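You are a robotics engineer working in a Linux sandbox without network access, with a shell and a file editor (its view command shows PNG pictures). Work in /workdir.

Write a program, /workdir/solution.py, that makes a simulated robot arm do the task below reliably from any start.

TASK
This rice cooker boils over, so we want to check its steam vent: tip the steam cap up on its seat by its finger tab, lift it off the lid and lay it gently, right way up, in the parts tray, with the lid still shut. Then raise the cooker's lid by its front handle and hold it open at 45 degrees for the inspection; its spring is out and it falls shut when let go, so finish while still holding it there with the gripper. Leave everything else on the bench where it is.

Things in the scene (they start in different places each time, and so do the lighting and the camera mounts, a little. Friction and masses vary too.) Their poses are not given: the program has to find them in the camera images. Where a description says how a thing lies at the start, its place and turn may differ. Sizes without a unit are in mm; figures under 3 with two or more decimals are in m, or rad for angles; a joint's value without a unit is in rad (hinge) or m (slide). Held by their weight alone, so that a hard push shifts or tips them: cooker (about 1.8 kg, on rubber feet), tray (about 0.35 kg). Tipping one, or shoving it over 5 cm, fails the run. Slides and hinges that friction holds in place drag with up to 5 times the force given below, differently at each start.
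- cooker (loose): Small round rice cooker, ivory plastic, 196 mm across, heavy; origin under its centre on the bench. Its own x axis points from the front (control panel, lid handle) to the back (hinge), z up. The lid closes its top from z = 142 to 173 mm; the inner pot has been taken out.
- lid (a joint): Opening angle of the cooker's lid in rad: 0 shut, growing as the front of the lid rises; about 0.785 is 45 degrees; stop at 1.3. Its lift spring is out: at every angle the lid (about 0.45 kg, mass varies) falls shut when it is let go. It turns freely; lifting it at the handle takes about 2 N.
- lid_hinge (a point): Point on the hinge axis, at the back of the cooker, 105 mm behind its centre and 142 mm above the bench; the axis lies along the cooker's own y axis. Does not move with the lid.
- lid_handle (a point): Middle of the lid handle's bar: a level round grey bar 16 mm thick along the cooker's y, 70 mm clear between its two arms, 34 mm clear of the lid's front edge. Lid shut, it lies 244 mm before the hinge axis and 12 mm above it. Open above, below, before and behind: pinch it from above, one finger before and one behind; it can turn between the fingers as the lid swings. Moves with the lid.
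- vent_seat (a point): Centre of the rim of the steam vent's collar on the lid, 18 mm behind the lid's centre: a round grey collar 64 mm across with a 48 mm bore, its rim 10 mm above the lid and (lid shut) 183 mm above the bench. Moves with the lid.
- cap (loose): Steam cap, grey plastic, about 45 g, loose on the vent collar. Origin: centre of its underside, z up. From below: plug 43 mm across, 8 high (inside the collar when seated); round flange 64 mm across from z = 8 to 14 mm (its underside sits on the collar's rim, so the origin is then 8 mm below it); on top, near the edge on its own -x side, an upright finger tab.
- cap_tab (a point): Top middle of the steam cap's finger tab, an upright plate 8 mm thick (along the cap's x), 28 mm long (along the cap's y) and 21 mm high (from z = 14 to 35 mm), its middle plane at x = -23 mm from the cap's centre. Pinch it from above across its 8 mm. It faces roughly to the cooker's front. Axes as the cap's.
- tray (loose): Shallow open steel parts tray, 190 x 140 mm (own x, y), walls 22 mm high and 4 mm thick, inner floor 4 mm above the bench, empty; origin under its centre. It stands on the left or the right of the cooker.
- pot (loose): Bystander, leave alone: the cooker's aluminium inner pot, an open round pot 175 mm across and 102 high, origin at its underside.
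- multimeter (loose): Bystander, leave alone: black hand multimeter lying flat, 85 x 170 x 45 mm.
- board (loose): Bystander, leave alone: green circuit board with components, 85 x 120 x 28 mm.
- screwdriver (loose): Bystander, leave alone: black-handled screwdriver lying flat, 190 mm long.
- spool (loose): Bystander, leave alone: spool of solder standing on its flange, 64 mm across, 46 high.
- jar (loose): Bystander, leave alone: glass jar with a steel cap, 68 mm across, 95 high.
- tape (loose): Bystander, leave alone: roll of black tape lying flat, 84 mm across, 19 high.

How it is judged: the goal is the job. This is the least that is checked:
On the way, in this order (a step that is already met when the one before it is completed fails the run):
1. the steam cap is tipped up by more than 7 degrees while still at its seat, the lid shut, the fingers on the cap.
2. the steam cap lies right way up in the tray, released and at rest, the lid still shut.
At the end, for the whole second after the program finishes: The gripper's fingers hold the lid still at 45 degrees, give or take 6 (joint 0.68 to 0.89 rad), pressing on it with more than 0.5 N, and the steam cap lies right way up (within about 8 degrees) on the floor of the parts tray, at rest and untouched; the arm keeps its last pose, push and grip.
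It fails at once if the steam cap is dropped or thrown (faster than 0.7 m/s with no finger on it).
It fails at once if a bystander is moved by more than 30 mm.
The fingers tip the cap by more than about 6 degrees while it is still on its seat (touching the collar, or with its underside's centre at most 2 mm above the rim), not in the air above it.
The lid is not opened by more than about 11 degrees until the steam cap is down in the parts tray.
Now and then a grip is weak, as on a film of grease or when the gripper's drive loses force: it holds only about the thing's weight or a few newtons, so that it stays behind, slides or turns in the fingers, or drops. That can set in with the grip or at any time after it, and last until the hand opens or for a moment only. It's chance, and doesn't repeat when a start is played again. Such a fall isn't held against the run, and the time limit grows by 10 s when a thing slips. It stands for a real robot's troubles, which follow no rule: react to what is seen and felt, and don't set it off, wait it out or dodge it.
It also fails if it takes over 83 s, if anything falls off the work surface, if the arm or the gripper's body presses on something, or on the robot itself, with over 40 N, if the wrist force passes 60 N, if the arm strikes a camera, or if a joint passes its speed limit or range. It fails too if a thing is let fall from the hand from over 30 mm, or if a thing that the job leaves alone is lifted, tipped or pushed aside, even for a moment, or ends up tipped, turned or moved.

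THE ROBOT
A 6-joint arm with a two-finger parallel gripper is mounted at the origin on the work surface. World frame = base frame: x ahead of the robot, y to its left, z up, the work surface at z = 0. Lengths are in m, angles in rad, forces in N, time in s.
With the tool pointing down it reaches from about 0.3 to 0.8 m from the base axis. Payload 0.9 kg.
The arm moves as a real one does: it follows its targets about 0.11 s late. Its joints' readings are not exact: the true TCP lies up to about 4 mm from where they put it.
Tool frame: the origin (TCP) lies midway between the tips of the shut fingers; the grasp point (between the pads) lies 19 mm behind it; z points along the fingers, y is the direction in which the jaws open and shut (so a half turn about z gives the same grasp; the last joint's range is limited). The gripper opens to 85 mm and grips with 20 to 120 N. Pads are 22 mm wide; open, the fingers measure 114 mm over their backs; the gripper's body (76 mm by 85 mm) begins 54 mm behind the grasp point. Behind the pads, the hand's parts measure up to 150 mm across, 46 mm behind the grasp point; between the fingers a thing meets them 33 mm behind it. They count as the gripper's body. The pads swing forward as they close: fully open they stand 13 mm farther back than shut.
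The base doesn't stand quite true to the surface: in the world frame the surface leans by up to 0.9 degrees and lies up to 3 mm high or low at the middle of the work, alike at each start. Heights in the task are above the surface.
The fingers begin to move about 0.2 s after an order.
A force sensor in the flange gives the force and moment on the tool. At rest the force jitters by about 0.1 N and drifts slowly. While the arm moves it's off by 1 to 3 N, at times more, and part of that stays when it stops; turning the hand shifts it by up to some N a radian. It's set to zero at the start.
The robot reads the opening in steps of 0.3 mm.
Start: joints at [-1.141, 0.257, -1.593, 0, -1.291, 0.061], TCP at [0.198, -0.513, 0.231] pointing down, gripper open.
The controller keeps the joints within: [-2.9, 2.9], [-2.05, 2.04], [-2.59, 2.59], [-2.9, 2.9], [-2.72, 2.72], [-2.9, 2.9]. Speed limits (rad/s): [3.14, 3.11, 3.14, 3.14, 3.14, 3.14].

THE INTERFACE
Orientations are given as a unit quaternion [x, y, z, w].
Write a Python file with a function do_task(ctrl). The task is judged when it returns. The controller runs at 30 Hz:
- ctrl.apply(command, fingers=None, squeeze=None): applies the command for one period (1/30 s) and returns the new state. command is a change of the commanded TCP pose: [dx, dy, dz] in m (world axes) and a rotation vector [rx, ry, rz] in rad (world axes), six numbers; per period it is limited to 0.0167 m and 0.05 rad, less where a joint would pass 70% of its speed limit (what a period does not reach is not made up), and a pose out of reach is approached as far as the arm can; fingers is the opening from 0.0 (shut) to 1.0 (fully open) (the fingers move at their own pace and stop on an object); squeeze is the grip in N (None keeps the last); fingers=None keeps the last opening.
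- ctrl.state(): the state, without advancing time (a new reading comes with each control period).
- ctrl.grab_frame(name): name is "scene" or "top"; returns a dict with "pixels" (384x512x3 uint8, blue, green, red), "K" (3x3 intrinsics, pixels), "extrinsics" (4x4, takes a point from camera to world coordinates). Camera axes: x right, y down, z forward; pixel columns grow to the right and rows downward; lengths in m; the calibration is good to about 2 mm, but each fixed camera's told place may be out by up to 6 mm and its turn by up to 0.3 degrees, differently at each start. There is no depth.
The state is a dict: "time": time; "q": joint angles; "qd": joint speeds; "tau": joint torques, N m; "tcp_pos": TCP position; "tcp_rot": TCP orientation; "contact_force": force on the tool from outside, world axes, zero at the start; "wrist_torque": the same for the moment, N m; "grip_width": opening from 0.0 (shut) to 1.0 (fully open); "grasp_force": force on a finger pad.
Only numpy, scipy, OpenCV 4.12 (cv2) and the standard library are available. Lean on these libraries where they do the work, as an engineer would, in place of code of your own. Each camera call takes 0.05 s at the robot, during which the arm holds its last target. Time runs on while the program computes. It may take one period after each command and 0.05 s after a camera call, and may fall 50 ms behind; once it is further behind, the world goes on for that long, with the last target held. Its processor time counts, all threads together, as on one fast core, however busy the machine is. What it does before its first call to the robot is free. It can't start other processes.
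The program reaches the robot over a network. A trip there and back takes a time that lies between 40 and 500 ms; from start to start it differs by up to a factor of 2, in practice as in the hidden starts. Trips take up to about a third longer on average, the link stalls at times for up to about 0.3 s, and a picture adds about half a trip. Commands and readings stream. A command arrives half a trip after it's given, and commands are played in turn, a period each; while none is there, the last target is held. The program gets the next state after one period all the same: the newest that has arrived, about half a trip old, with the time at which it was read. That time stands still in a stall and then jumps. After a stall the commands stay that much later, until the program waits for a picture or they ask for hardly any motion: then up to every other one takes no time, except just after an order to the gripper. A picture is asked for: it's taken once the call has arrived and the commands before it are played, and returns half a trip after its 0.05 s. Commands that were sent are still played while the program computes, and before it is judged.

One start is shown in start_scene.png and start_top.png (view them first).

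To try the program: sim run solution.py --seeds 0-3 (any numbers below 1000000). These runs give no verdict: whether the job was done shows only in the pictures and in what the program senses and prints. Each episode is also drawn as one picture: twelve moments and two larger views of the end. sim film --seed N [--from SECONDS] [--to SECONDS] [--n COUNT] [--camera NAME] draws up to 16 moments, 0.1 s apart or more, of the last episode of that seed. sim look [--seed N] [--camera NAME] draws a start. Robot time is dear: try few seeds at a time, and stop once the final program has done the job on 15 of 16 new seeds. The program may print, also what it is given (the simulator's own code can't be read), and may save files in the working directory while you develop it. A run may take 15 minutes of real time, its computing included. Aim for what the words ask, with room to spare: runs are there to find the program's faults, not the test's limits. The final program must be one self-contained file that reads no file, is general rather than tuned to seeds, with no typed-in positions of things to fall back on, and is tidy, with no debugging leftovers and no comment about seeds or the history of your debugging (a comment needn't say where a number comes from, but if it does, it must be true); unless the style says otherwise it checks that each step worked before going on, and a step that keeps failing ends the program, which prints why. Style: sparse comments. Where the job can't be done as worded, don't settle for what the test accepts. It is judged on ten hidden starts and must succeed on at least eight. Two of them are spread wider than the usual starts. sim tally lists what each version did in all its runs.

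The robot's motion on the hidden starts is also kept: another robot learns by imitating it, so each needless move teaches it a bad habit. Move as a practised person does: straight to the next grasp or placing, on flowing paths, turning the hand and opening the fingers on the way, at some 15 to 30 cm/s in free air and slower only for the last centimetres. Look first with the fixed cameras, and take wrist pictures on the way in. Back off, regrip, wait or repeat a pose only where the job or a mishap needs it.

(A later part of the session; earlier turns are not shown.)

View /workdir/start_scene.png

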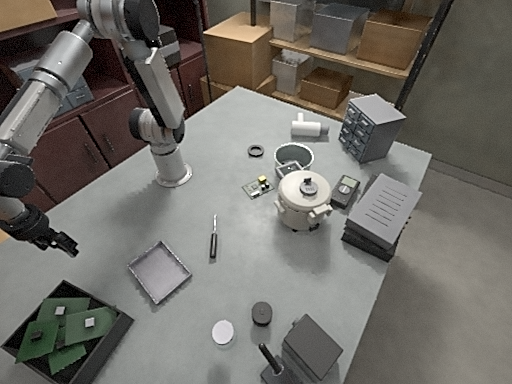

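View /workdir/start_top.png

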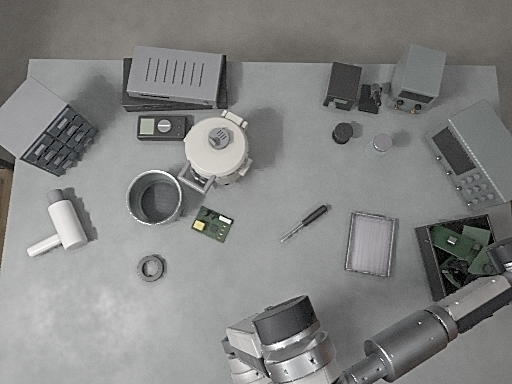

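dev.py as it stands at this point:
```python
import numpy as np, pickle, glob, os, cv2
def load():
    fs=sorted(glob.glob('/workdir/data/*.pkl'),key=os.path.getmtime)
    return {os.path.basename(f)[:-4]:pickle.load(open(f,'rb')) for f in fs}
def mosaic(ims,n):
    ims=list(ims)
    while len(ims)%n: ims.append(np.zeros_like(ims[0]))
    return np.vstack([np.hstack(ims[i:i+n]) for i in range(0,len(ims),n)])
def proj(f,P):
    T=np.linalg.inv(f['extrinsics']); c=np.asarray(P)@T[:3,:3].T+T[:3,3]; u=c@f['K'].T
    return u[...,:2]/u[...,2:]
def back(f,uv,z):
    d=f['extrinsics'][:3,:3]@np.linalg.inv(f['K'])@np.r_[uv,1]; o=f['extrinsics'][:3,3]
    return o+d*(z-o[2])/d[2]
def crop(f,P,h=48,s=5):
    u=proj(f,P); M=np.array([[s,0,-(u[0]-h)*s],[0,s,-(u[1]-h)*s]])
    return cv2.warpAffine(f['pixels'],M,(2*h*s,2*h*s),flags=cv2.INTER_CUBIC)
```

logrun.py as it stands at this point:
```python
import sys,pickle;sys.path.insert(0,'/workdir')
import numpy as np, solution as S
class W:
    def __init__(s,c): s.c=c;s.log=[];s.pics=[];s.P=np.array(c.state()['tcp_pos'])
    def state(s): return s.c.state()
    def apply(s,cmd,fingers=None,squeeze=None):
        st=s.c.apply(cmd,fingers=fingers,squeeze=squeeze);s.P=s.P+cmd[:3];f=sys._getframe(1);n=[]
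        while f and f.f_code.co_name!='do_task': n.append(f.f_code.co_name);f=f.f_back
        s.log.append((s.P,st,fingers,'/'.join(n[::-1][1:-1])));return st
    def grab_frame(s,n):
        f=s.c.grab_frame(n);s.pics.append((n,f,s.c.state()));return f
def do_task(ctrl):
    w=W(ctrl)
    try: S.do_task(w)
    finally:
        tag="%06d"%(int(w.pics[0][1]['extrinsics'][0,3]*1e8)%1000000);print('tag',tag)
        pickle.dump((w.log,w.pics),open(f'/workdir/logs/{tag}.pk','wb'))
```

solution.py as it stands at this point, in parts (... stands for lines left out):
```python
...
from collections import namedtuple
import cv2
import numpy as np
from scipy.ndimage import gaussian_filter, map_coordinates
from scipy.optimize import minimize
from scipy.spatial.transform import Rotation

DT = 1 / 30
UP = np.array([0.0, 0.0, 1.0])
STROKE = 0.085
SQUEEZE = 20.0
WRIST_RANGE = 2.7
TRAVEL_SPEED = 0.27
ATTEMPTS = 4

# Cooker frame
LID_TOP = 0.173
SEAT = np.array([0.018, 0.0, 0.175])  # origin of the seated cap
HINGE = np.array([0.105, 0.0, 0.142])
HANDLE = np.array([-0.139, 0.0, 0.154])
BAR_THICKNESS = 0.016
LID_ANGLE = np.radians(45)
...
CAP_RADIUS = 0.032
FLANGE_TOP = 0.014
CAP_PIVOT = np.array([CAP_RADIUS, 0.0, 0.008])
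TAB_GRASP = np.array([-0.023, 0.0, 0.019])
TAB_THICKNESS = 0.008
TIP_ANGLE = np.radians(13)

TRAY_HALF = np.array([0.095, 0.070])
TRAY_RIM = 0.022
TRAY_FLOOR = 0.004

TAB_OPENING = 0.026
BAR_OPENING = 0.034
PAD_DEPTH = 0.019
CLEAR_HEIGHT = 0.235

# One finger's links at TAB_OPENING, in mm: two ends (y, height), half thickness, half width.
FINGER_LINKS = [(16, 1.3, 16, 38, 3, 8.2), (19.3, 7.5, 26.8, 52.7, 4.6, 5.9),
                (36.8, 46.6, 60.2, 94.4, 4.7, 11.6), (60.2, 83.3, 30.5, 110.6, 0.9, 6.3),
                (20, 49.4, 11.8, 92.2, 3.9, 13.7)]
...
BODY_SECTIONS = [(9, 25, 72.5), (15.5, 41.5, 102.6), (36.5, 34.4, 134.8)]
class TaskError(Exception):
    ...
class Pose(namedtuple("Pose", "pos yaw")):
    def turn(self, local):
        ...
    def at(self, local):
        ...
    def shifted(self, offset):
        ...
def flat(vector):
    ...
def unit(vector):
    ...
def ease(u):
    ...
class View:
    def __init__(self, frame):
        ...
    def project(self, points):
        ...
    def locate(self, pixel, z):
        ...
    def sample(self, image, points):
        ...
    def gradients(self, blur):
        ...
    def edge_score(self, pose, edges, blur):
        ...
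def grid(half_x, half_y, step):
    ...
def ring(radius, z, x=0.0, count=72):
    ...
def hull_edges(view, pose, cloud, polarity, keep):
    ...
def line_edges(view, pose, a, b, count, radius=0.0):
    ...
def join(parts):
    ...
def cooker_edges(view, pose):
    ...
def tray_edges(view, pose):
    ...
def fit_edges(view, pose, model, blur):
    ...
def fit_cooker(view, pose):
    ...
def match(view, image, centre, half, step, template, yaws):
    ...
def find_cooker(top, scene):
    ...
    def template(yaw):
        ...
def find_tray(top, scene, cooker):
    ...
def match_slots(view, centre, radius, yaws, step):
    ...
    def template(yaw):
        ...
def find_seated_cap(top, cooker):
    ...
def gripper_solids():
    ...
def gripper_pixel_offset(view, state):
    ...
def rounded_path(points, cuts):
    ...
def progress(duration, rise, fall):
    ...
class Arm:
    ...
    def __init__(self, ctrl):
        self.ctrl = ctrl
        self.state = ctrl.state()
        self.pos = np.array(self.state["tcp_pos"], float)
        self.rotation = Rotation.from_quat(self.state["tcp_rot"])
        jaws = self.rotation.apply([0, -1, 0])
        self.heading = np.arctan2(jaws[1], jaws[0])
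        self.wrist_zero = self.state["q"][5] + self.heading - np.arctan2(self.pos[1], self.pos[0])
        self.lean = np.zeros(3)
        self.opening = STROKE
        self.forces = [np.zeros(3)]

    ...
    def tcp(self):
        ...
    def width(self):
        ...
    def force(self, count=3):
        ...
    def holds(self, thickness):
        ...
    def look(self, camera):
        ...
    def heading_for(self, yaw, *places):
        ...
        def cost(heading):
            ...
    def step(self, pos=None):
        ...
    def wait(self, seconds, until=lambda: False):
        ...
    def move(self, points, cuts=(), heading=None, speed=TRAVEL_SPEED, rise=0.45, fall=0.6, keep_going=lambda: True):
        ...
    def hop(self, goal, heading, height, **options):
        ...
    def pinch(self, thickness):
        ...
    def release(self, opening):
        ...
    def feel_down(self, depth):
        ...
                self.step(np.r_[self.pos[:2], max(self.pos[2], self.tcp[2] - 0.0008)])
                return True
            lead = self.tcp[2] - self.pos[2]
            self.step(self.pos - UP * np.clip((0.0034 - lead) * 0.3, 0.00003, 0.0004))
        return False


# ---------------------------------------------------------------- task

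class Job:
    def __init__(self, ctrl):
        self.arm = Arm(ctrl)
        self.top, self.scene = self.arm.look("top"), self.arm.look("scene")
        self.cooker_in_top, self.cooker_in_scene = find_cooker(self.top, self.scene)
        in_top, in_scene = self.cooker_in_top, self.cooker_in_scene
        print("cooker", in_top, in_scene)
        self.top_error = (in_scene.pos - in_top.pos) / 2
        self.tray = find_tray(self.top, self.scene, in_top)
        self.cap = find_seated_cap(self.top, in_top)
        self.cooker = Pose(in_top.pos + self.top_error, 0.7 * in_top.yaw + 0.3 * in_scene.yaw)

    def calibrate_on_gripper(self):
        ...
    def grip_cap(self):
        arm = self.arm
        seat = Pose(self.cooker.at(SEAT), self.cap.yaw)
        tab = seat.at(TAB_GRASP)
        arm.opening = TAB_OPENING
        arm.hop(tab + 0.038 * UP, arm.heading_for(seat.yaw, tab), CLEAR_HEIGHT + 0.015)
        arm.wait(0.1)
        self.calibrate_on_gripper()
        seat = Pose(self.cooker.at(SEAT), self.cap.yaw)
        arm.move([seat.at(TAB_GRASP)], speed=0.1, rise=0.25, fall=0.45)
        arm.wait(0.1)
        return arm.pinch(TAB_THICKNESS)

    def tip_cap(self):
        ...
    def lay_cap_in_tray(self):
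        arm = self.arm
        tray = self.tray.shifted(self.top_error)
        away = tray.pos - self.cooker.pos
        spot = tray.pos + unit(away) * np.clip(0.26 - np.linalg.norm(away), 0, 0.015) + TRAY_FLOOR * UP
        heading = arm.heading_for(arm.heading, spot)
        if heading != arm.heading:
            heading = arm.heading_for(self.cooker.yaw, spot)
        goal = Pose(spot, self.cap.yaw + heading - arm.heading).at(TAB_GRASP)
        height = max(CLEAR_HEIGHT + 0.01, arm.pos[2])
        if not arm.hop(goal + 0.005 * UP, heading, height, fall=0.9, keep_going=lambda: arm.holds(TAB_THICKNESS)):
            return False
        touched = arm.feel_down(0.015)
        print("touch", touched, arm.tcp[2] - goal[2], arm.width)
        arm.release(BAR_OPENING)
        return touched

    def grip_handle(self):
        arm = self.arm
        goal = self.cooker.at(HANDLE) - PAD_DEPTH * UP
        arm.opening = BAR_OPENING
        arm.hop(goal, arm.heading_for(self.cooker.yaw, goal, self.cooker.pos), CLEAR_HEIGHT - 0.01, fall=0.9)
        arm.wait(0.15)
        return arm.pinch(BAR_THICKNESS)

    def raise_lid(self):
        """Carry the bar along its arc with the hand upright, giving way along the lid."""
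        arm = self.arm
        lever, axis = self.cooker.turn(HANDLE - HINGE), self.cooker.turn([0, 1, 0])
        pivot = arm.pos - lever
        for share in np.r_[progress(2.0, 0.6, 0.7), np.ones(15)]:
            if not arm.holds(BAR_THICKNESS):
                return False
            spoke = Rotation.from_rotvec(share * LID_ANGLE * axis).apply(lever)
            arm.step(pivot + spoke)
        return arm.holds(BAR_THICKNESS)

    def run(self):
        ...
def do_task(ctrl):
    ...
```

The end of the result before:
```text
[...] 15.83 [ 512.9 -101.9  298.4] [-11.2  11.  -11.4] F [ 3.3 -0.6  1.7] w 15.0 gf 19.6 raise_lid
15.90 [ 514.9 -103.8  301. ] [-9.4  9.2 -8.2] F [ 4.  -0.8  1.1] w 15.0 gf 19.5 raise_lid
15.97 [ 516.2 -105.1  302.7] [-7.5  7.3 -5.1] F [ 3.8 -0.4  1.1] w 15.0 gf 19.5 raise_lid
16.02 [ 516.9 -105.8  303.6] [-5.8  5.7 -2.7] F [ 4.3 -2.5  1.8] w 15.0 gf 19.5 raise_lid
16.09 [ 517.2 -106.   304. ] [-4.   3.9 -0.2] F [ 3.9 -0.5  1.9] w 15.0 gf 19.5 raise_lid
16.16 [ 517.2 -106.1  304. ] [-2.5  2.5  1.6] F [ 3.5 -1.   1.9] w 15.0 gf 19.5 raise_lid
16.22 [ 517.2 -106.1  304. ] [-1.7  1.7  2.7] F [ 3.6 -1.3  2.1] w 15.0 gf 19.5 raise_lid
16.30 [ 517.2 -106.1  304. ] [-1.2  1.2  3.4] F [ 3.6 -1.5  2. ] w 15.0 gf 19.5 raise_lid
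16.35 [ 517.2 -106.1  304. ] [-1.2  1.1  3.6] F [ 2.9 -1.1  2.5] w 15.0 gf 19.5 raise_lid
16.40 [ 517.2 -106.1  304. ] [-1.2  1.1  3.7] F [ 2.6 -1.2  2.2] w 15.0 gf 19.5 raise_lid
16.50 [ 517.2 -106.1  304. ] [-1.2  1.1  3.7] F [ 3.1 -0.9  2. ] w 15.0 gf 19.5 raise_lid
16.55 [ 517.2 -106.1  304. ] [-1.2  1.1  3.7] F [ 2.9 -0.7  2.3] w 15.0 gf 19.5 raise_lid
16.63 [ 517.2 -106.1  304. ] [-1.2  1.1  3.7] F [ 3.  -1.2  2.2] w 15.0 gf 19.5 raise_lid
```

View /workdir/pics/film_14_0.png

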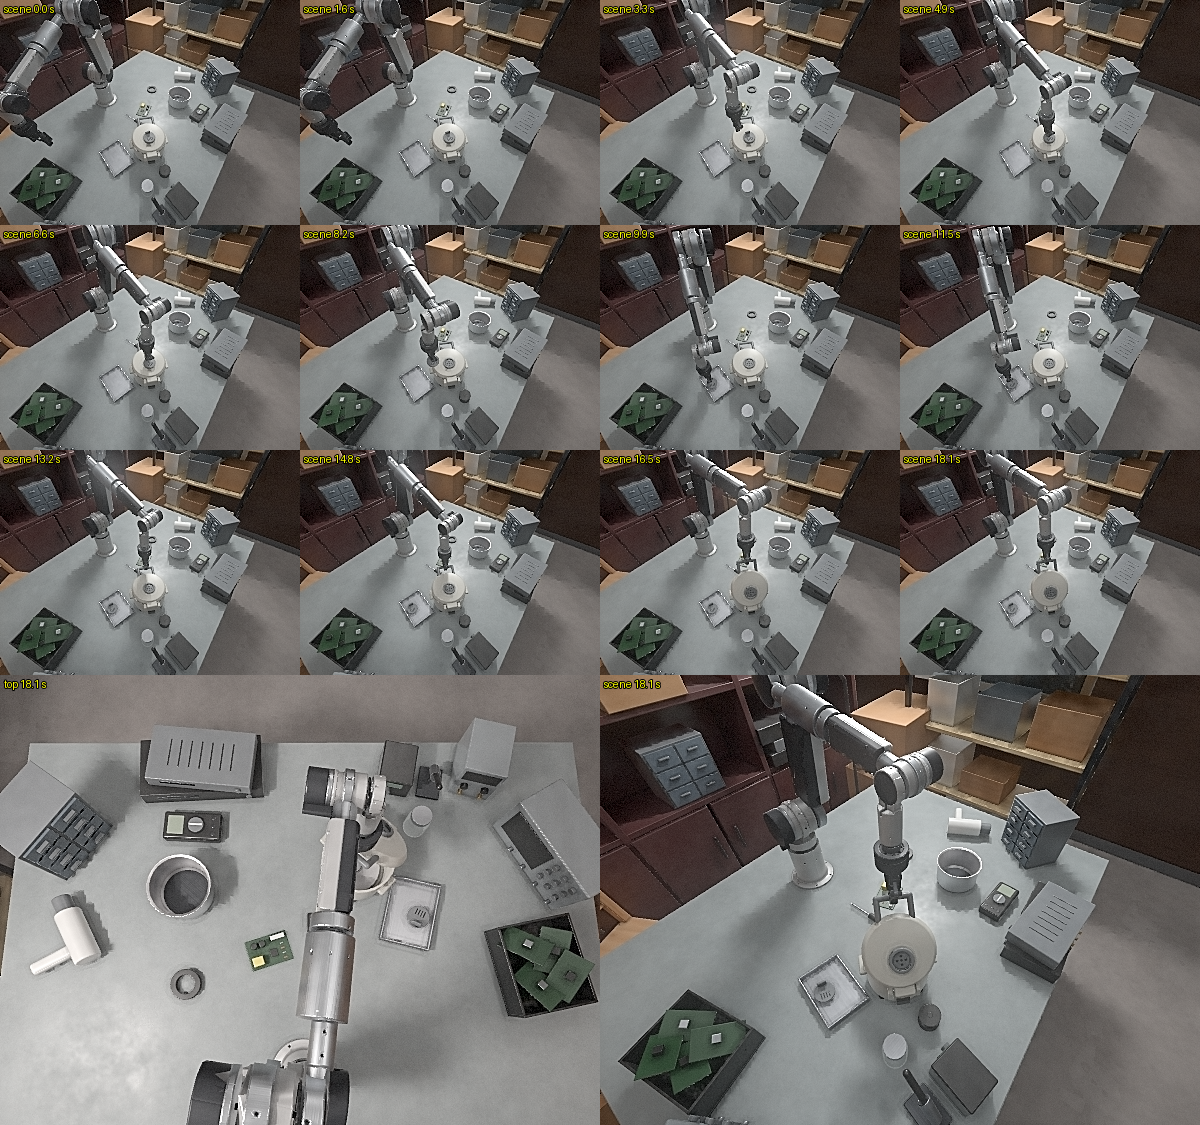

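```bash
cd /workdir; python3 - <<'E'
s=open('solution.py').read()
a=s.index("    def pinch");b=s.index("# ---------------------------------------------------------------- task")
s=s[:a]+'''    def give_way(self, push):
        """This period's small move that eases a push."""
        return unit(push) * min(max(np.linalg.norm(push) - FORCE_NOISE, 0) * COMPLIANCE, 0.008) * DT

    def pinch(self, thickness):
        """Close on a part, giving way to it. True if it is between the pads."""
        untouched = self.width - 0.001
        self.opening = 0.0
        self.rest = self.force(3)
        widths, shut_for = [], 0.0
        for _ in range(60):
            if self.width > untouched:
                self.rest = self.force(4)
            push = self.force(2) - self.rest
            self.step(self.pos + self.give_way(push))
            widths.append(self.width)
            if self.width < thickness + 0.004 and len(widths) > 2 and np.ptp(widths[-2:]) < 0.0004:
                shut_for += DT
                if np.linalg.norm(flat(push)) < 8 or shut_for > 0.7:
                    break
        return abs(self.width - thickness) < 0.004

    def release(self, opening):
        gripped = self.width
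        self.opening = opening
        self.wait(1.0, until=lambda: self.width > gripped + 0.002)

    def feel_down(self, depth):
        """Creep down until something bears the hand. The command never leads the arm far, which bounds the force."""
        rest, bottom = self.force(4)[2], self.pos[2] - depth
        while self.pos[2] > bottom:
            if self.force(1)[2] - rest > FORCE_NOISE:
                self.step(np.r_[self.pos[:2], max(self.pos[2], self.tcp[2])])
                return True
            lead = self.tcp[2] - self.pos[2]
            self.step(self.pos - UP * np.clip((0.003 - lead) * 0.3, 0.00005, 0.0003))
        return False


'''+s[b:]
s=s.replace("ATTEMPTS = 4\n","FORCE_NOISE = 2.5\nCOMPLIANCE = 0.0005  # m/s per N\nATTEMPTS = 4\n")
s=s.replace("        arm.wait(0.1)\n        return arm.pinch","        return arm.pinch").replace("        arm.wait(0.15)\n","")
s=s.replace("goal + 0.005 * UP","goal + 0.004 * UP")
s=s.replace('''            arm.step(pivot + spoke)
''','''            push = arm.force(3) - arm.rest
            pivot += arm.give_way(unit(spoke) * (push @ unit(spoke)) + axis * (push @ axis))
            arm.step(pivot + spoke)
''').replace("self.forces = [np.zeros(3)]","self.forces = [np.zeros(3)]\n        self.rest = np.zeros(3)")
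s=s.replace('''        print("cooker", in_top, in_scene)\n''','''        print("cooker", in_top.pos.round(4), (in_scene.pos-in_top.pos).round(4), np.degrees([in_top.yaw,in_scene.yaw]).round(1))\n''')
open('solution.py','w').write(s)
E
cat > ana.py <<'E'
import sys,pickle,numpy as np
from scipy.spatial.transform import Rotation as R
np.set_printoptions(precision=1,suppress=True,linewidth=220,sign=' ')
for tag in sys.argv[1:]:
    log,pics=pickle.load(open(f'/workdir/logs/{tag}.pk','rb'));print('==',tag)
    for key in('cap','handle'):
        L=[l for l in log if 'pinch' in l[3] and key in l[3]][:40]
        if not L: continue
        ax=R.from_quat(L[0][1]['tcp_rot']).apply([0,1,0]);ax*=np.sign(ax[0]);F0=np.mean([l[1]['contact_force'] for l in L[4:9]],0)
        print(key,len(L),' '.join('%.0f:%.0f/%.0f'%(l[1]['grip_width']*85,(l[1]['contact_force']-F0)@ax,(l[1]['contact_force']-F0)[2]) for l in L[9:26]))
        if key=='cap': print(' tip Fz',np.array([(l[1]['contact_force']-F0)[2] for l in log if 'tip_cap' in l[3]][:30:2]))
    print(' place',np.array([l[1]['contact_force'][2] for l in log if 'feel' in l[3] or 'release' in l[3]][-16:]),sum('feel' in l[3] for l in log))
    M=[l for l in log if 'raise' in l[3]][::5];F=np.array([l[1]['contact_force']-F0 for l in M])
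    if M: print(' lid x',F@ax,'\n lid y',F@np.cross([0,0,1],ax),'\n lid z',F[:,2], (M[-1][1]['tcp_pos']-M[0][1]['tcp_pos'])@np.c_[ax,[0,0,1]]*1e3)
E
sim run logrun.py --seeds 1-4 | tee out.txt; python3 ana.py $(grep -oP 'tag \K\d+' out.txt)
```

```text
seed 1: ran (17.86 s, 0.64 s of it while the program computed)
  peaks (forces smoothed over 0.04 s; joint_speed as a share of its limit): {'wrist_N': 18.4, 'joint_speed': 0.23}
  printed:
    cooker [ 0.5801  0.0405 -0.    ] [ 0.0074 -0.0133  0.    ] [44.  45.3]
    tray score 2.18
    cap score 0.82 [0.0005 0.     0.    ]
    hand score 0.41 [ 0.25 -1.  ]
    top error [ 0.0086 -0.0173 -0.    ]
    grip_cap 0.3 True 0.007375292740046838
    tip_cap 5.6 True 0.007375292740046838
    touch True -0.0019911397526655612 0.007375292740046838
    lay_cap_in_tray 6.3917 True 0.00992827868852459
    grip_handle 10.6333 True 0.015034250585480094
    raise_lid 13.9667 True 0.015034250585480094
    tag 729554
seed 2: ran (16.69 s, 0.55 s of it while the program computed)
  peaks (forces smoothed over 0.04 s; joint_speed as a share of its limit): {'wrist_N': 20.58, 'joint_speed': 0.24}
  printed:
    cooker [ 0.5752 -0.1074 -0.    ] [-0.0088  0.0047  0.    ] [-44.2 -44. ]
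    tray score 1.77
    cap score 0.77 [0.0002 0.0026 0.    ]
    hand score 0.43 [ 0.   -2.25]
    top error [-0.0039 -0.0019 -0.    ]
    grip_cap 0.4333 True 0.007375292740046838
    tip_cap 5.2333 True 0.007375292740046838
    touch True 0.0014366263389638638 0.007375292740046838
    lay_cap_in_tray 6.0417 True 0.02666451990632318
    grip_handle 9.7417 True 0.01531791569086651
    raise_lid 12.775 True 0.015034250585480094
    tag 871687
seed 3: ran (17.57 s, 0.61 s of it while the program computed)
  peaks (forces smoothed over 0.04 s; joint_speed as a share of its limit): {'wrist_N': 22.03, 'joint_speed': 0.38}
  printed:
    cooker [ 0.6047 -0.1172 -0.    ] [-0.0003  0.0023  0.    ] [-17.3 -15. ]
    tray score 2.12
    cap score 0.80 [-0.0008  0.0005  0.    ]
    hand score 0.36 [ 0.   -1.75]
    top error [ 0.0034 -0.0022 -0.    ]
    grip_cap 0.3167 True 0.007375292740046838
    tip_cap 5.8083 True 0.007375292740046838
    touch True 0.0013304900039608318 0.007375292740046838
    lay_cap_in_tray 6.6083 True 0.009644613583138173
    grip_handle 10.175 True 0.015034250585480094
    raise_lid 13.6833 True 0.015034250585480094
    tag 174509
seed 4: ran (20.5 s, 0.49 s of it while the program computed)
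  peaks (forces smoothed over 0.04 s; joint_speed as a share of its limit): {'wrist_N': 13.24, 'joint_speed': 0.47}
  printed:
    cooker [ 0.5779 -0.0613 -0.    ] [0.0016 0.0035 0.    ] [-41.2 -41.8]
    tray score 1.83
    cap score 0.79 [0.001  0.0021 0.    ]
    hand score 0.34 [-0.75 -3.25]
    top error [ 0.0103 -0.0051 -0.    ]
    grip_cap 0.4083 True 0.007375292740046838
    tip_cap 5.575 True 0.007375292740046838
    touch True -0.0026379984281162464 0.007375292740046838
    lay_cap_in_tray 6.3667 True 0.01077927400468384
    grip_handle 13.675 True 0.015034250585480094
    raise_lid 16.5667 True 0.015034250585480094
    tag 834634
seed 1 drawn, picture: /workdir/pics/film_18_1.png
seed 2 drawn, picture: /workdir/pics/film_18_2.png
seed 3 drawn, picture: /workdir/pics/film_18_3.png
seed 4 drawn, picture: /workdir/pics/film_18_4.png
4 run
== 729554
cap 15 22:0/-0 18:-0/0 13:0/-0 9:4/4 7:6/2 7:5/3
 tip Fz [ 2.4  2.3  2.4  2.7  3.9 -1.2 -2.6 -3.3 -3.2 -3.1 -3.9 -4.2]
handle 15 31:0/-0 27:0/-0 22:8/-0 17:9/-1 15:2/7 15:1/8
 place [ 0.2  0.3  0.3  0.1  3.9 10.  11.5 14.2 15.6 18.7 18.4 18.5 18.3 18.4 18.5 -1.3] 38
 lid x [ 5.9  3.5  3.8  4.   1.1 -1.6 -4.1 -6.  -3.9 -1.8 -4.6 -6.5 -6.4 -5.8 -6. ] 
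 lid y [-0.2 -0.1 -1.2 -1.   0.1  1.3 -0.4 -0.1  0.3 -0.   1.6 -0.3 -0.9 -0.1 -0.2] 
 lid z [ 8.3  8.5  6.2 -5.9 -3.8 -3.3 -1.5 -1.7 -2.6 -2.9  0.9  1.   2.1  2.1  2.1] [  78.   171.1]
== 871687
cap 15 24:-0/-0 20:0/-0 15:-1/1 13:-1/0 7:-7/8 7:-6/8
 tip Fz [ 8.4  7.9  8.2  8.1  8.7  4.4  2.6  2.9  2.1  3.4  3.2  3.6]
handle 17 34:-0/0 34:0/-0 33:0/-0 28:0/0 22:-19/12 18:-13/11 15:0/9 15:-4/8
 place [  4.5  12.6  12.7  13.3  17.2  20.9  20.6  20.   20.1  19.7  19.8  11.5   0.2   0.2   0.2   0.6] 26
 lid x [-4.4 -4.7 -4.4  3.3  4.4  1.3 -3.6 -6.  -3.8 -4.6 -4.9 -6.6 -5.5 -5.2 -5.5] 
 lid y [-1.1 -1.1 -0.9  1.4 -1.9 -1.9 -1.6 -1.  -1.2 -0.7 -2.9 -1.4 -2.4 -2.2 -1.9] 
 lid z [ 8.6  8.8  8.6 -4.1 -4.4 -2.9 -1.8 -0.7 -0.2 -1.7  0.6  2.2  1.4  1.5  1.3] [  77.6  171.6]
== 174509
cap 34 22:0/-0 19:1/-1 12:-13/14 7:-5/14 7:-13/13 7:-10/11 7:-11/11 7:-11/11 7:-11/11 7:-11/11 7:-11/11 7:-11/11 7:-11/11 7:-11/12 7:-11/12 7:-11/13 7:-10/12
 tip Fz [ 4.5  3.5  2.7  3.  -1.3 -0.4 -0.5 -1.8 -1.6 -1.6 -1.  -0.8]
handle 28 30:-0/-0 28:-0/0 23:-18/16 18:-21/20 15:-11/16 15:-11/16 15:-11/16 15:-11/16 15:-12/16 15:-11/16 15:-11/15 15:-12/15 15:-11/16 15:-11/15 15:-11/16 15:-10/15 15:-8/12
 place [-0.9 -0.6 -0.6 -0.6  1.7  4.6  5.2  6.   9.1  9.   9.   9.   9.   8.8  9.1 -1.1] 25
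 lid x [-3.1  0.9 -0.1  4.1  3.2  0.7 -0.3  2.6  2.3 -2.3 -3.8 -5.4 -4.  -5.7 -5.9] 
 lid y [-1.  -1.  -0.5  0.9  1.4  1.4  1.5  0.3 -0.3  2.2  2.5  0.6  0.7  0.2 -0.2] 
 lid z [ 4.9 -2.9 -3.  -4.9 -4.1 -4.5 -4.1 -4.9 -5.3 -1.  -1.1  1.3  1.3  1.5  1.9] [  79.7  172.7]
== 834634
cap 17 26:-0/0 24:-0/0 19:0/0 13:-15/10 9:-12/11 7:-7/3 7:-3/2 7:-3/2
 tip Fz [ 2.   1.9  1.6  1.8  1.7  1.1 -0.9 -0.9 -1.1  0.4 -0.2  0.7]
handle 19 34:0/-0 34:0/-0 34:0/-0 29:0/-0 24:0/0 20:-17/11 17:-13/14 15:-4/10 15:-4/10 15:-4/10
 place [-0.1  0.6  0.2  6.   6.9  8.1  9.4 11.9 14.1 13.9 13.8 13.6 13.7 13.8 13.9 -0.6] 39
 lid x [-4.  -4.  -3.8  4.   3.9 -1.1 -4.2 -4.1 -5.6 -3.9 -5.3 -4.9 -5.  -5.1 -5.6] 
 lid y [ 0.7  0.7  0.6  2.1 -0.2 -1.5  0.5  1.5  1.   0.8  1.2  0.9  0.8  1.2  1.3] 
 lid z [10.   9.9 10.1 -4.3 -4.7 -3.9 -2.  -1.1 -1.3 -0.1 -0.7  1.6  1.5  1.9  2.2] [  78.4  173.3]
```

```bash
cd /workdir; cat > t8.py <<'E'
from dev import *
import solution as S,sys
from scipy.spatial.transform import Rotation as R
np.set_printoptions(precision=1,suppress=True)
ims=[]
for tag in sys.argv[1:]:
    log,pics=pickle.load(open(f'logs/{tag}.pk','rb'));n,f,s=pics[2]
    i=max(j for j,l in enumerate(log) if l[1]['time']<s['time'] and 'move' not in l[3].split('/')[1:2] and j<150 and 'wait' in l[3])
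    print(tag,[(round(l[1]['time'],2),((l[1]['tcp_pos']-log[i][0])*1e3)) for l in log[i-1:i+3]],'PIC',s['time'],(s['tcp_pos']-log[i][0])*1e3)
    v=S.View(f);o=S.gripper_pixel_offset(v,s);c=s['tcp_pos']+[0,0,.03];im=crop(f,c,40,8);m=np.zeros(im.shape[:2],'u1')
    for p in S.gripper_solids(): cv2.fillConvexPoly(m,cv2.convexHull(np.round((v.project(s['tcp_pos']+R.from_quat(s['tcp_rot']).apply(p))+o-v.project(c)+40)*8).astype('i4')),255)
    cv2.drawContours(im,cv2.findContours(m,1,1)[0],-1,(0,0,255));ims.append(im)
cv2.imwrite('a.png',mosaic(ims,3))
E
python3 t8.py 483377 729554 871687 174509 834634
```

View /workdir/a.png

```text
483377 [(3.68, array([0.1, 0.2, 5.9])), (3.73, array([0.9, 0.1, 4.7])), (3.95, array([ 0.6, -0.1,  2.1])), (3.99, array([ 0.5, -0.1,  1.8]))] PIC 3.9333 [ 0.6 -0.1  2.2]
hand score 0.44 [-1.  -2.8]
729554 [(4.09, array([-0.4,  0.1,  4.6])), (4.12, array([0.2, 0.2, 3.9])), (4.37, array([0.5, 0.1, 2.1])), (4.4, array([0.4, 0. , 1.9]))] PIC 4.3167 [0.6 0.1 2.5]
hand score 0.41 [ 0.2 -1. ]
871687 [(3.75, array([-0.3, -0.2,  5.1])), (3.78, array([ 0.5, -0.3,  4.4])), (4.03, array([ 0.5, -0.3,  2.1])), (4.07, array([ 0.5, -0.3,  1.9]))] PIC 4.0083 [ 0.6 -0.3  2.2]
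hand score 0.43 [ 0.  -2.2]
174509 [(3.73, array([0.4, 0.2, 4.4])), (3.75, array([0.7, 0.1, 4.1])), (3.98, array([ 0.5, -0.1,  2.2])), (4.01, array([ 0.5, -0.1,  1.9]))] PIC 3.9417 [ 0.6 -0.1  2.4]
hand score 0.36 [ 0.  -1.8]
834634 [(3.79, array([-2.5, -0.3,  7.9])), (3.83, array([-1.5,  0.3,  6. ])), (4.27, array([0.3, 0.3, 1.3])), (4.29, array([0.3, 0.3, 1.2]))] PIC 4.2333 [0.4 0.3 1.5]
hand score 0.34 [-0.8 -3.2]
```

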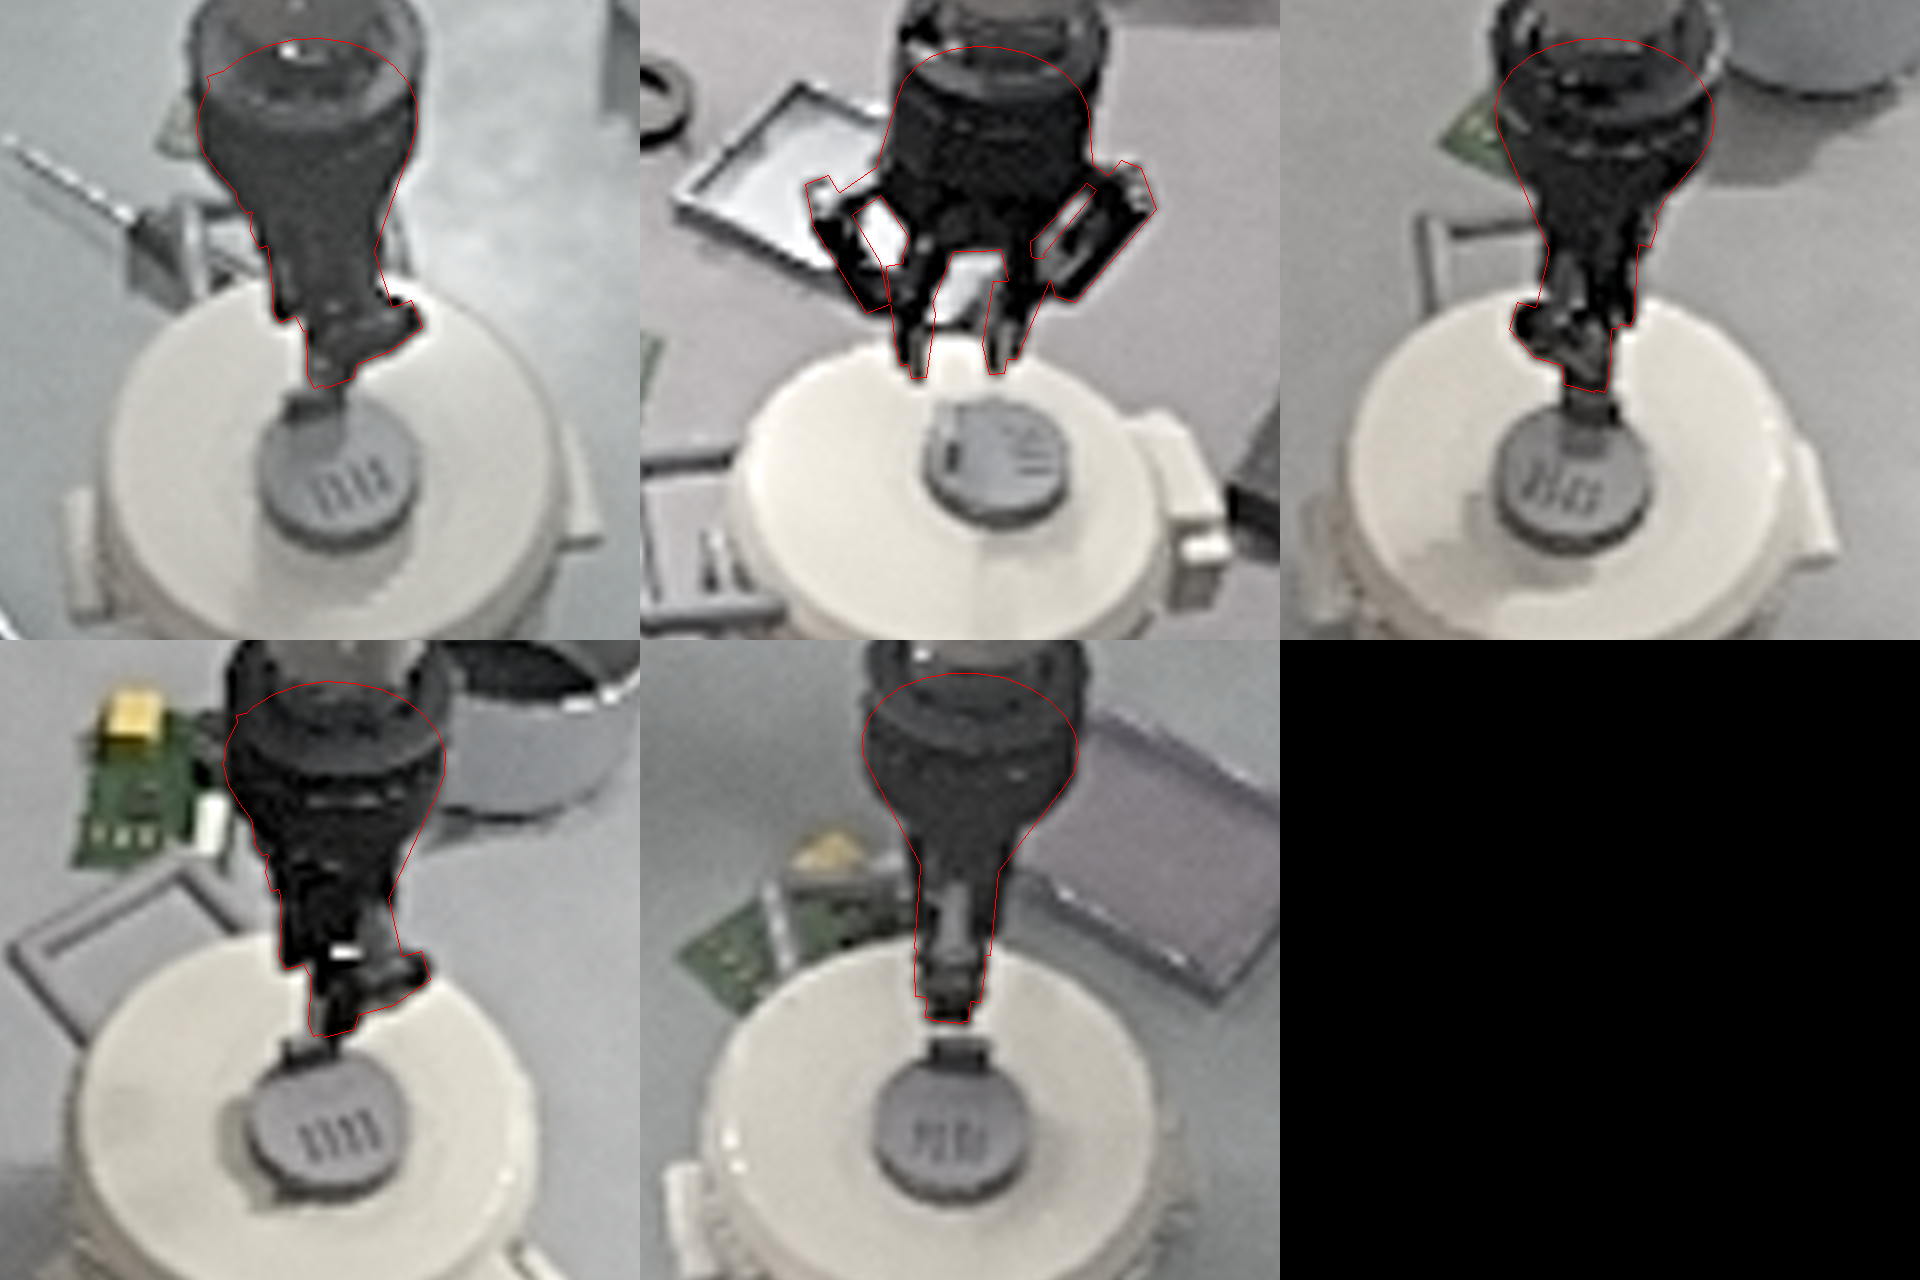

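```bash
cd /workdir; python3 - <<'E'
s=open('solution.py').read()
s=s.replace("            arm.step(pivot + spoke)\n","            rolled = share * LID_ANGLE * BAR_THICKNESS / 2\n            arm.step(pivot + spoke + rolled * UP)\n").replace("PAD_DEPTH = 0.019","PAD_DEPTH = 0.021")
open('solution.py','w').write(s)
E
cat > probe.py <<'E'
import sys;sys.path.insert(0,'/workdir')
import numpy as np, solution as S, logrun
op=S.Arm.pinch
def pinch(a,th):
    a.wait(.3)
    if th<.01:
        p=a.pos.copy();r=a.feel_down(.012);print('flange z',r,(a.tcp*1e3).round(1));a.move([p],speed=.03,rise=.2,fall=.2)
    else:
        F=a.force(4);ax=np.array([np.cos(a.heading),np.sin(a.heading),0]);ax*=np.sign(ax[0])
        while a.opening>.012:
            a.opening-=.0004;a.step();f=(a.force(1)-F)@ax
            if abs(f)>2: print('handle: hand is behind bar by',-np.sign(f)*(a.width-.0155)*500,'tcp',(a.tcp*1e3).round(1),'ax',ax.round(2),'track',(a.tcp-a.pos)@ax*1e3);break
        a.opening=.03;a.wait(.5)
    return op(a,th)
S.Arm.pinch=pinch
do_task=logrun.do_task
E
sim run probe.py --seeds 5-8 | tee out.txt; python3 ana.py $(grep -oP 'tag \K\d+' out.txt) | grep -E "==|lid"
```

```text
seed 5: ran (23.81 s, 0.68 s of it while the program computed)
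  peaks (forces smoothed over 0.04 s; joint_speed as a share of its limit): {'wrist_N': 15.98, 'joint_speed': 0.4}
  printed:
    cooker [ 0.5172  0.1463 -0.    ] [ 0.0021 -0.0068  0.    ] [-20.1 -18.3]
    tray score 1.92
    cap score 0.80 [-0.0009  0.0007  0.    ]
    hand score 0.26 [-0.5 -1. ]
    top error [ 0.0065 -0.0096 -0.    ]
    flange z True [524.3 146.3 186.5]
    grip_cap 0.5333 True 0.007091627634660422
    tip_cap 8.4917 True 0.007091627634660422
    touch True 0.0024854311420046994 0.007091627634660422
    lay_cap_in_tray 9.2833 True 0.011913934426229508
    handle: hand is behind bar by 1.7527810304449645 tcp [392.6 183.1 133.5] ax [ 0.94 -0.34  0.  ] track -0.09719252701224247
    grip_handle 13.6167 True 0.015034250585480094
    raise_lid 19.85 True 0.015034250585480094
    tag 726258
seed 6: ran (20.54 s, 0.7 s of it while the program computed)
  peaks (forces smoothed over 0.04 s; joint_speed as a share of its limit): {'wrist_N': 22.2, 'joint_speed': 0.33}
  printed:
    cooker [ 0.5965 -0.1422 -0.    ] [0.0019 0.0031 0.    ] [-8.7 -7.8]
    tray score 2.09
    cap score 0.78 [-0.0003  0.0018  0.    ]
    hand score 0.46 [ 0.75 -2.25]
    top error [ 0.0044 -0.0042  0.    ]
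    flange z True [ 597.3 -141.4  188.3]
    grip_cap 0.3083 True 0.007375292740046838
    tip_cap 7.0083 True 0.007091627634660422
    touch True 0.0021604373599491307 0.007091627634660422
    lay_cap_in_tray 7.8167 True 0.01077927400468384
    handle: hand is behind bar by 3.0292740046838404 tcp [ 463.3 -126.5  133.4] ax [ 0.99 -0.15  0.  ] track -0.04769506885100609
    grip_handle 11.4167 True 0.01531791569086651
    raise_lid 16.65 True 0.01531791569086651
    tag 442533
seed 7: ran (24.12 s, 0.6 s of it while the program computed)
  peaks (forces smoothed over 0.04 s; joint_speed as a share of its limit): {'wrist_N': 19.66, 'joint_speed': 0.22}
  printed:
    cooker [ 0.5752 -0.0263 -0.    ] [0.001 0.002 0.   ] [ -9.6 -12.5]
    tray score 1.67
    cap score 0.75 [-0.001   0.0002  0.    ]
    hand score 0.52 [-0.25 -2.25]
    top error [ 0.006  -0.0064 -0.    ]
    flange z True [576.3 -39.4 187.7]
    grip_cap 0.4583 True 0.007091627634660422
    tip_cap 7.725 True 0.007091627634660422
    touch True -0.004594517263805241 0.007091627634660422
    lay_cap_in_tray 8.525 True 0.01077927400468384
    handle: hand is behind bar by 3.7384367681498816 tcp [444.6  -7.5 133.5] ax [ 0.98 -0.18  0.  ] track 0.10470232065569891
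    grip_handle 14.025 True 0.015034250585480094
    raise_lid 20.1583 True 0.015034250585480094
    tag 411628
seed 8: ran (21.52 s, 0.68 s of it while the program computed)
  peaks (forces smoothed over 0.04 s; joint_speed as a share of its limit): {'wrist_N': 15.97, 'joint_speed': 0.24}
  printed:
    cooker [ 0.5864  0.0102 -0.    ] [ 0.0058 -0.0044  0.    ] [ 9.8 10.1]
    tray score 1.85
    cap score 0.78 [-0.0018  0.0003  0.    ]
    hand score 0.53 [1.  0.5]
    top error [ 0.002  -0.0046  0.    ]
    flange z True [583.4   7.6 187.3]
    grip_cap 0.3083 True 0.007091627634660422
    tip_cap 7.5083 True 0.007091627634660422
    touch True 0.0015818391114531538 0.007091627634660422
    lay_cap_in_tray 8.3083 True 0.009644613583138173
    handle: hand is behind bar by 2.0364461358313815 tcp [451.4 -18.6 133.4] ax [0.99 0.17 0.  ] track -0.14958534346550487
    grip_handle 12.3 True 0.01787090163934426
    raise_lid 17.6 True 0.015034250585480094
    tag 925474
seed 5 drawn, picture: /workdir/pics/film_22_5.png
seed 6 drawn, picture: /workdir/pics/film_22_6.png
seed 7 drawn, picture: /workdir/pics/film_22_7.png
seed 8 drawn, picture: /workdir/pics/film_22_8.png
4 run
== 726258
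 lid x [-6.3 -6.5 -6.2  3.8  1.9 -0.3 -1.3 -2.5  3.6  5.3  2.4  0.4 -3.4 -4.9 -5.3] 
 lid y [-1.2 -1.3 -0.9  1.4  0.3 -2.5 -2.  -0.6 -0.8  1.6 -0.5 -0.1 -0.5 -0.9 -0.9] 
 lid z [ 6.3  6.1  6.2 -4.3 -4.2 -4.3 -3.5 -2.8 -4.7 -6.1 -7.1 -5.5  0.2  1.7  1.1] [  80.9  175.5]
== 442533
 lid x [-7.  -6.6 -6.7 -6.8 -1.3 -4.7 -7.1 -6.3 -6.2 -1.6 -2.7 -1.  -2.1 -6.3 -6. ] 
 lid y [-1.  -1.1 -1.1 -1.   0.7  0.6 -0.1  0.3 -0.7 -2.  -3.2 -2.  -3.  -1.3 -1.3] 
 lid z [ 9.9  9.8  9.7  9.8 -5.1 -4.  -4.4 -1.2 -1.1 -0.7 -2.1 -1.6 -0.3  2.3  2.5] [  83.7  175.7]
== 411628
 lid x [-0.8  1.3  3.9  5.2  5.1  3.3  2.4  3.1  3.9  3.7  3.5  2.5  1.  -0.5 -1.9] 
 lid y [-1.7 -2.4 -1.5  0.1  0.2 -1.2  1.1  2.4  0.4 -0.1  0.1  0.8  2.7  3.   3. ] 
 lid z [ 0.6 -4.5 -4.7 -5.3 -5.1 -5.4 -5.7 -7.1 -7.1 -6.6 -6.5 -8.2 -6.8 -4.3 -2.7] [  82.2  177.6]
== 925474
 lid x [ 0.1 -3.  -3.1  4.1  1.9  0.9  1.9  2.   3.7  2.4  4.9  3.8 -2.3 -5.4 -6.4] 
 lid y [ 0.8 -0.4 -0.4 -0.6  0.8  1.5  1.8  2.4  1.5  1.5  0.3  1.3 -0.5 -1.4 -1.6] 
 lid z [-0.3  4.9  5.2 -3.4 -4.9 -3.9 -5.3 -4.5 -4.4 -6.7 -8.3 -6.9 -0.9  0.3  1.7] [  80.8  175.6]
```

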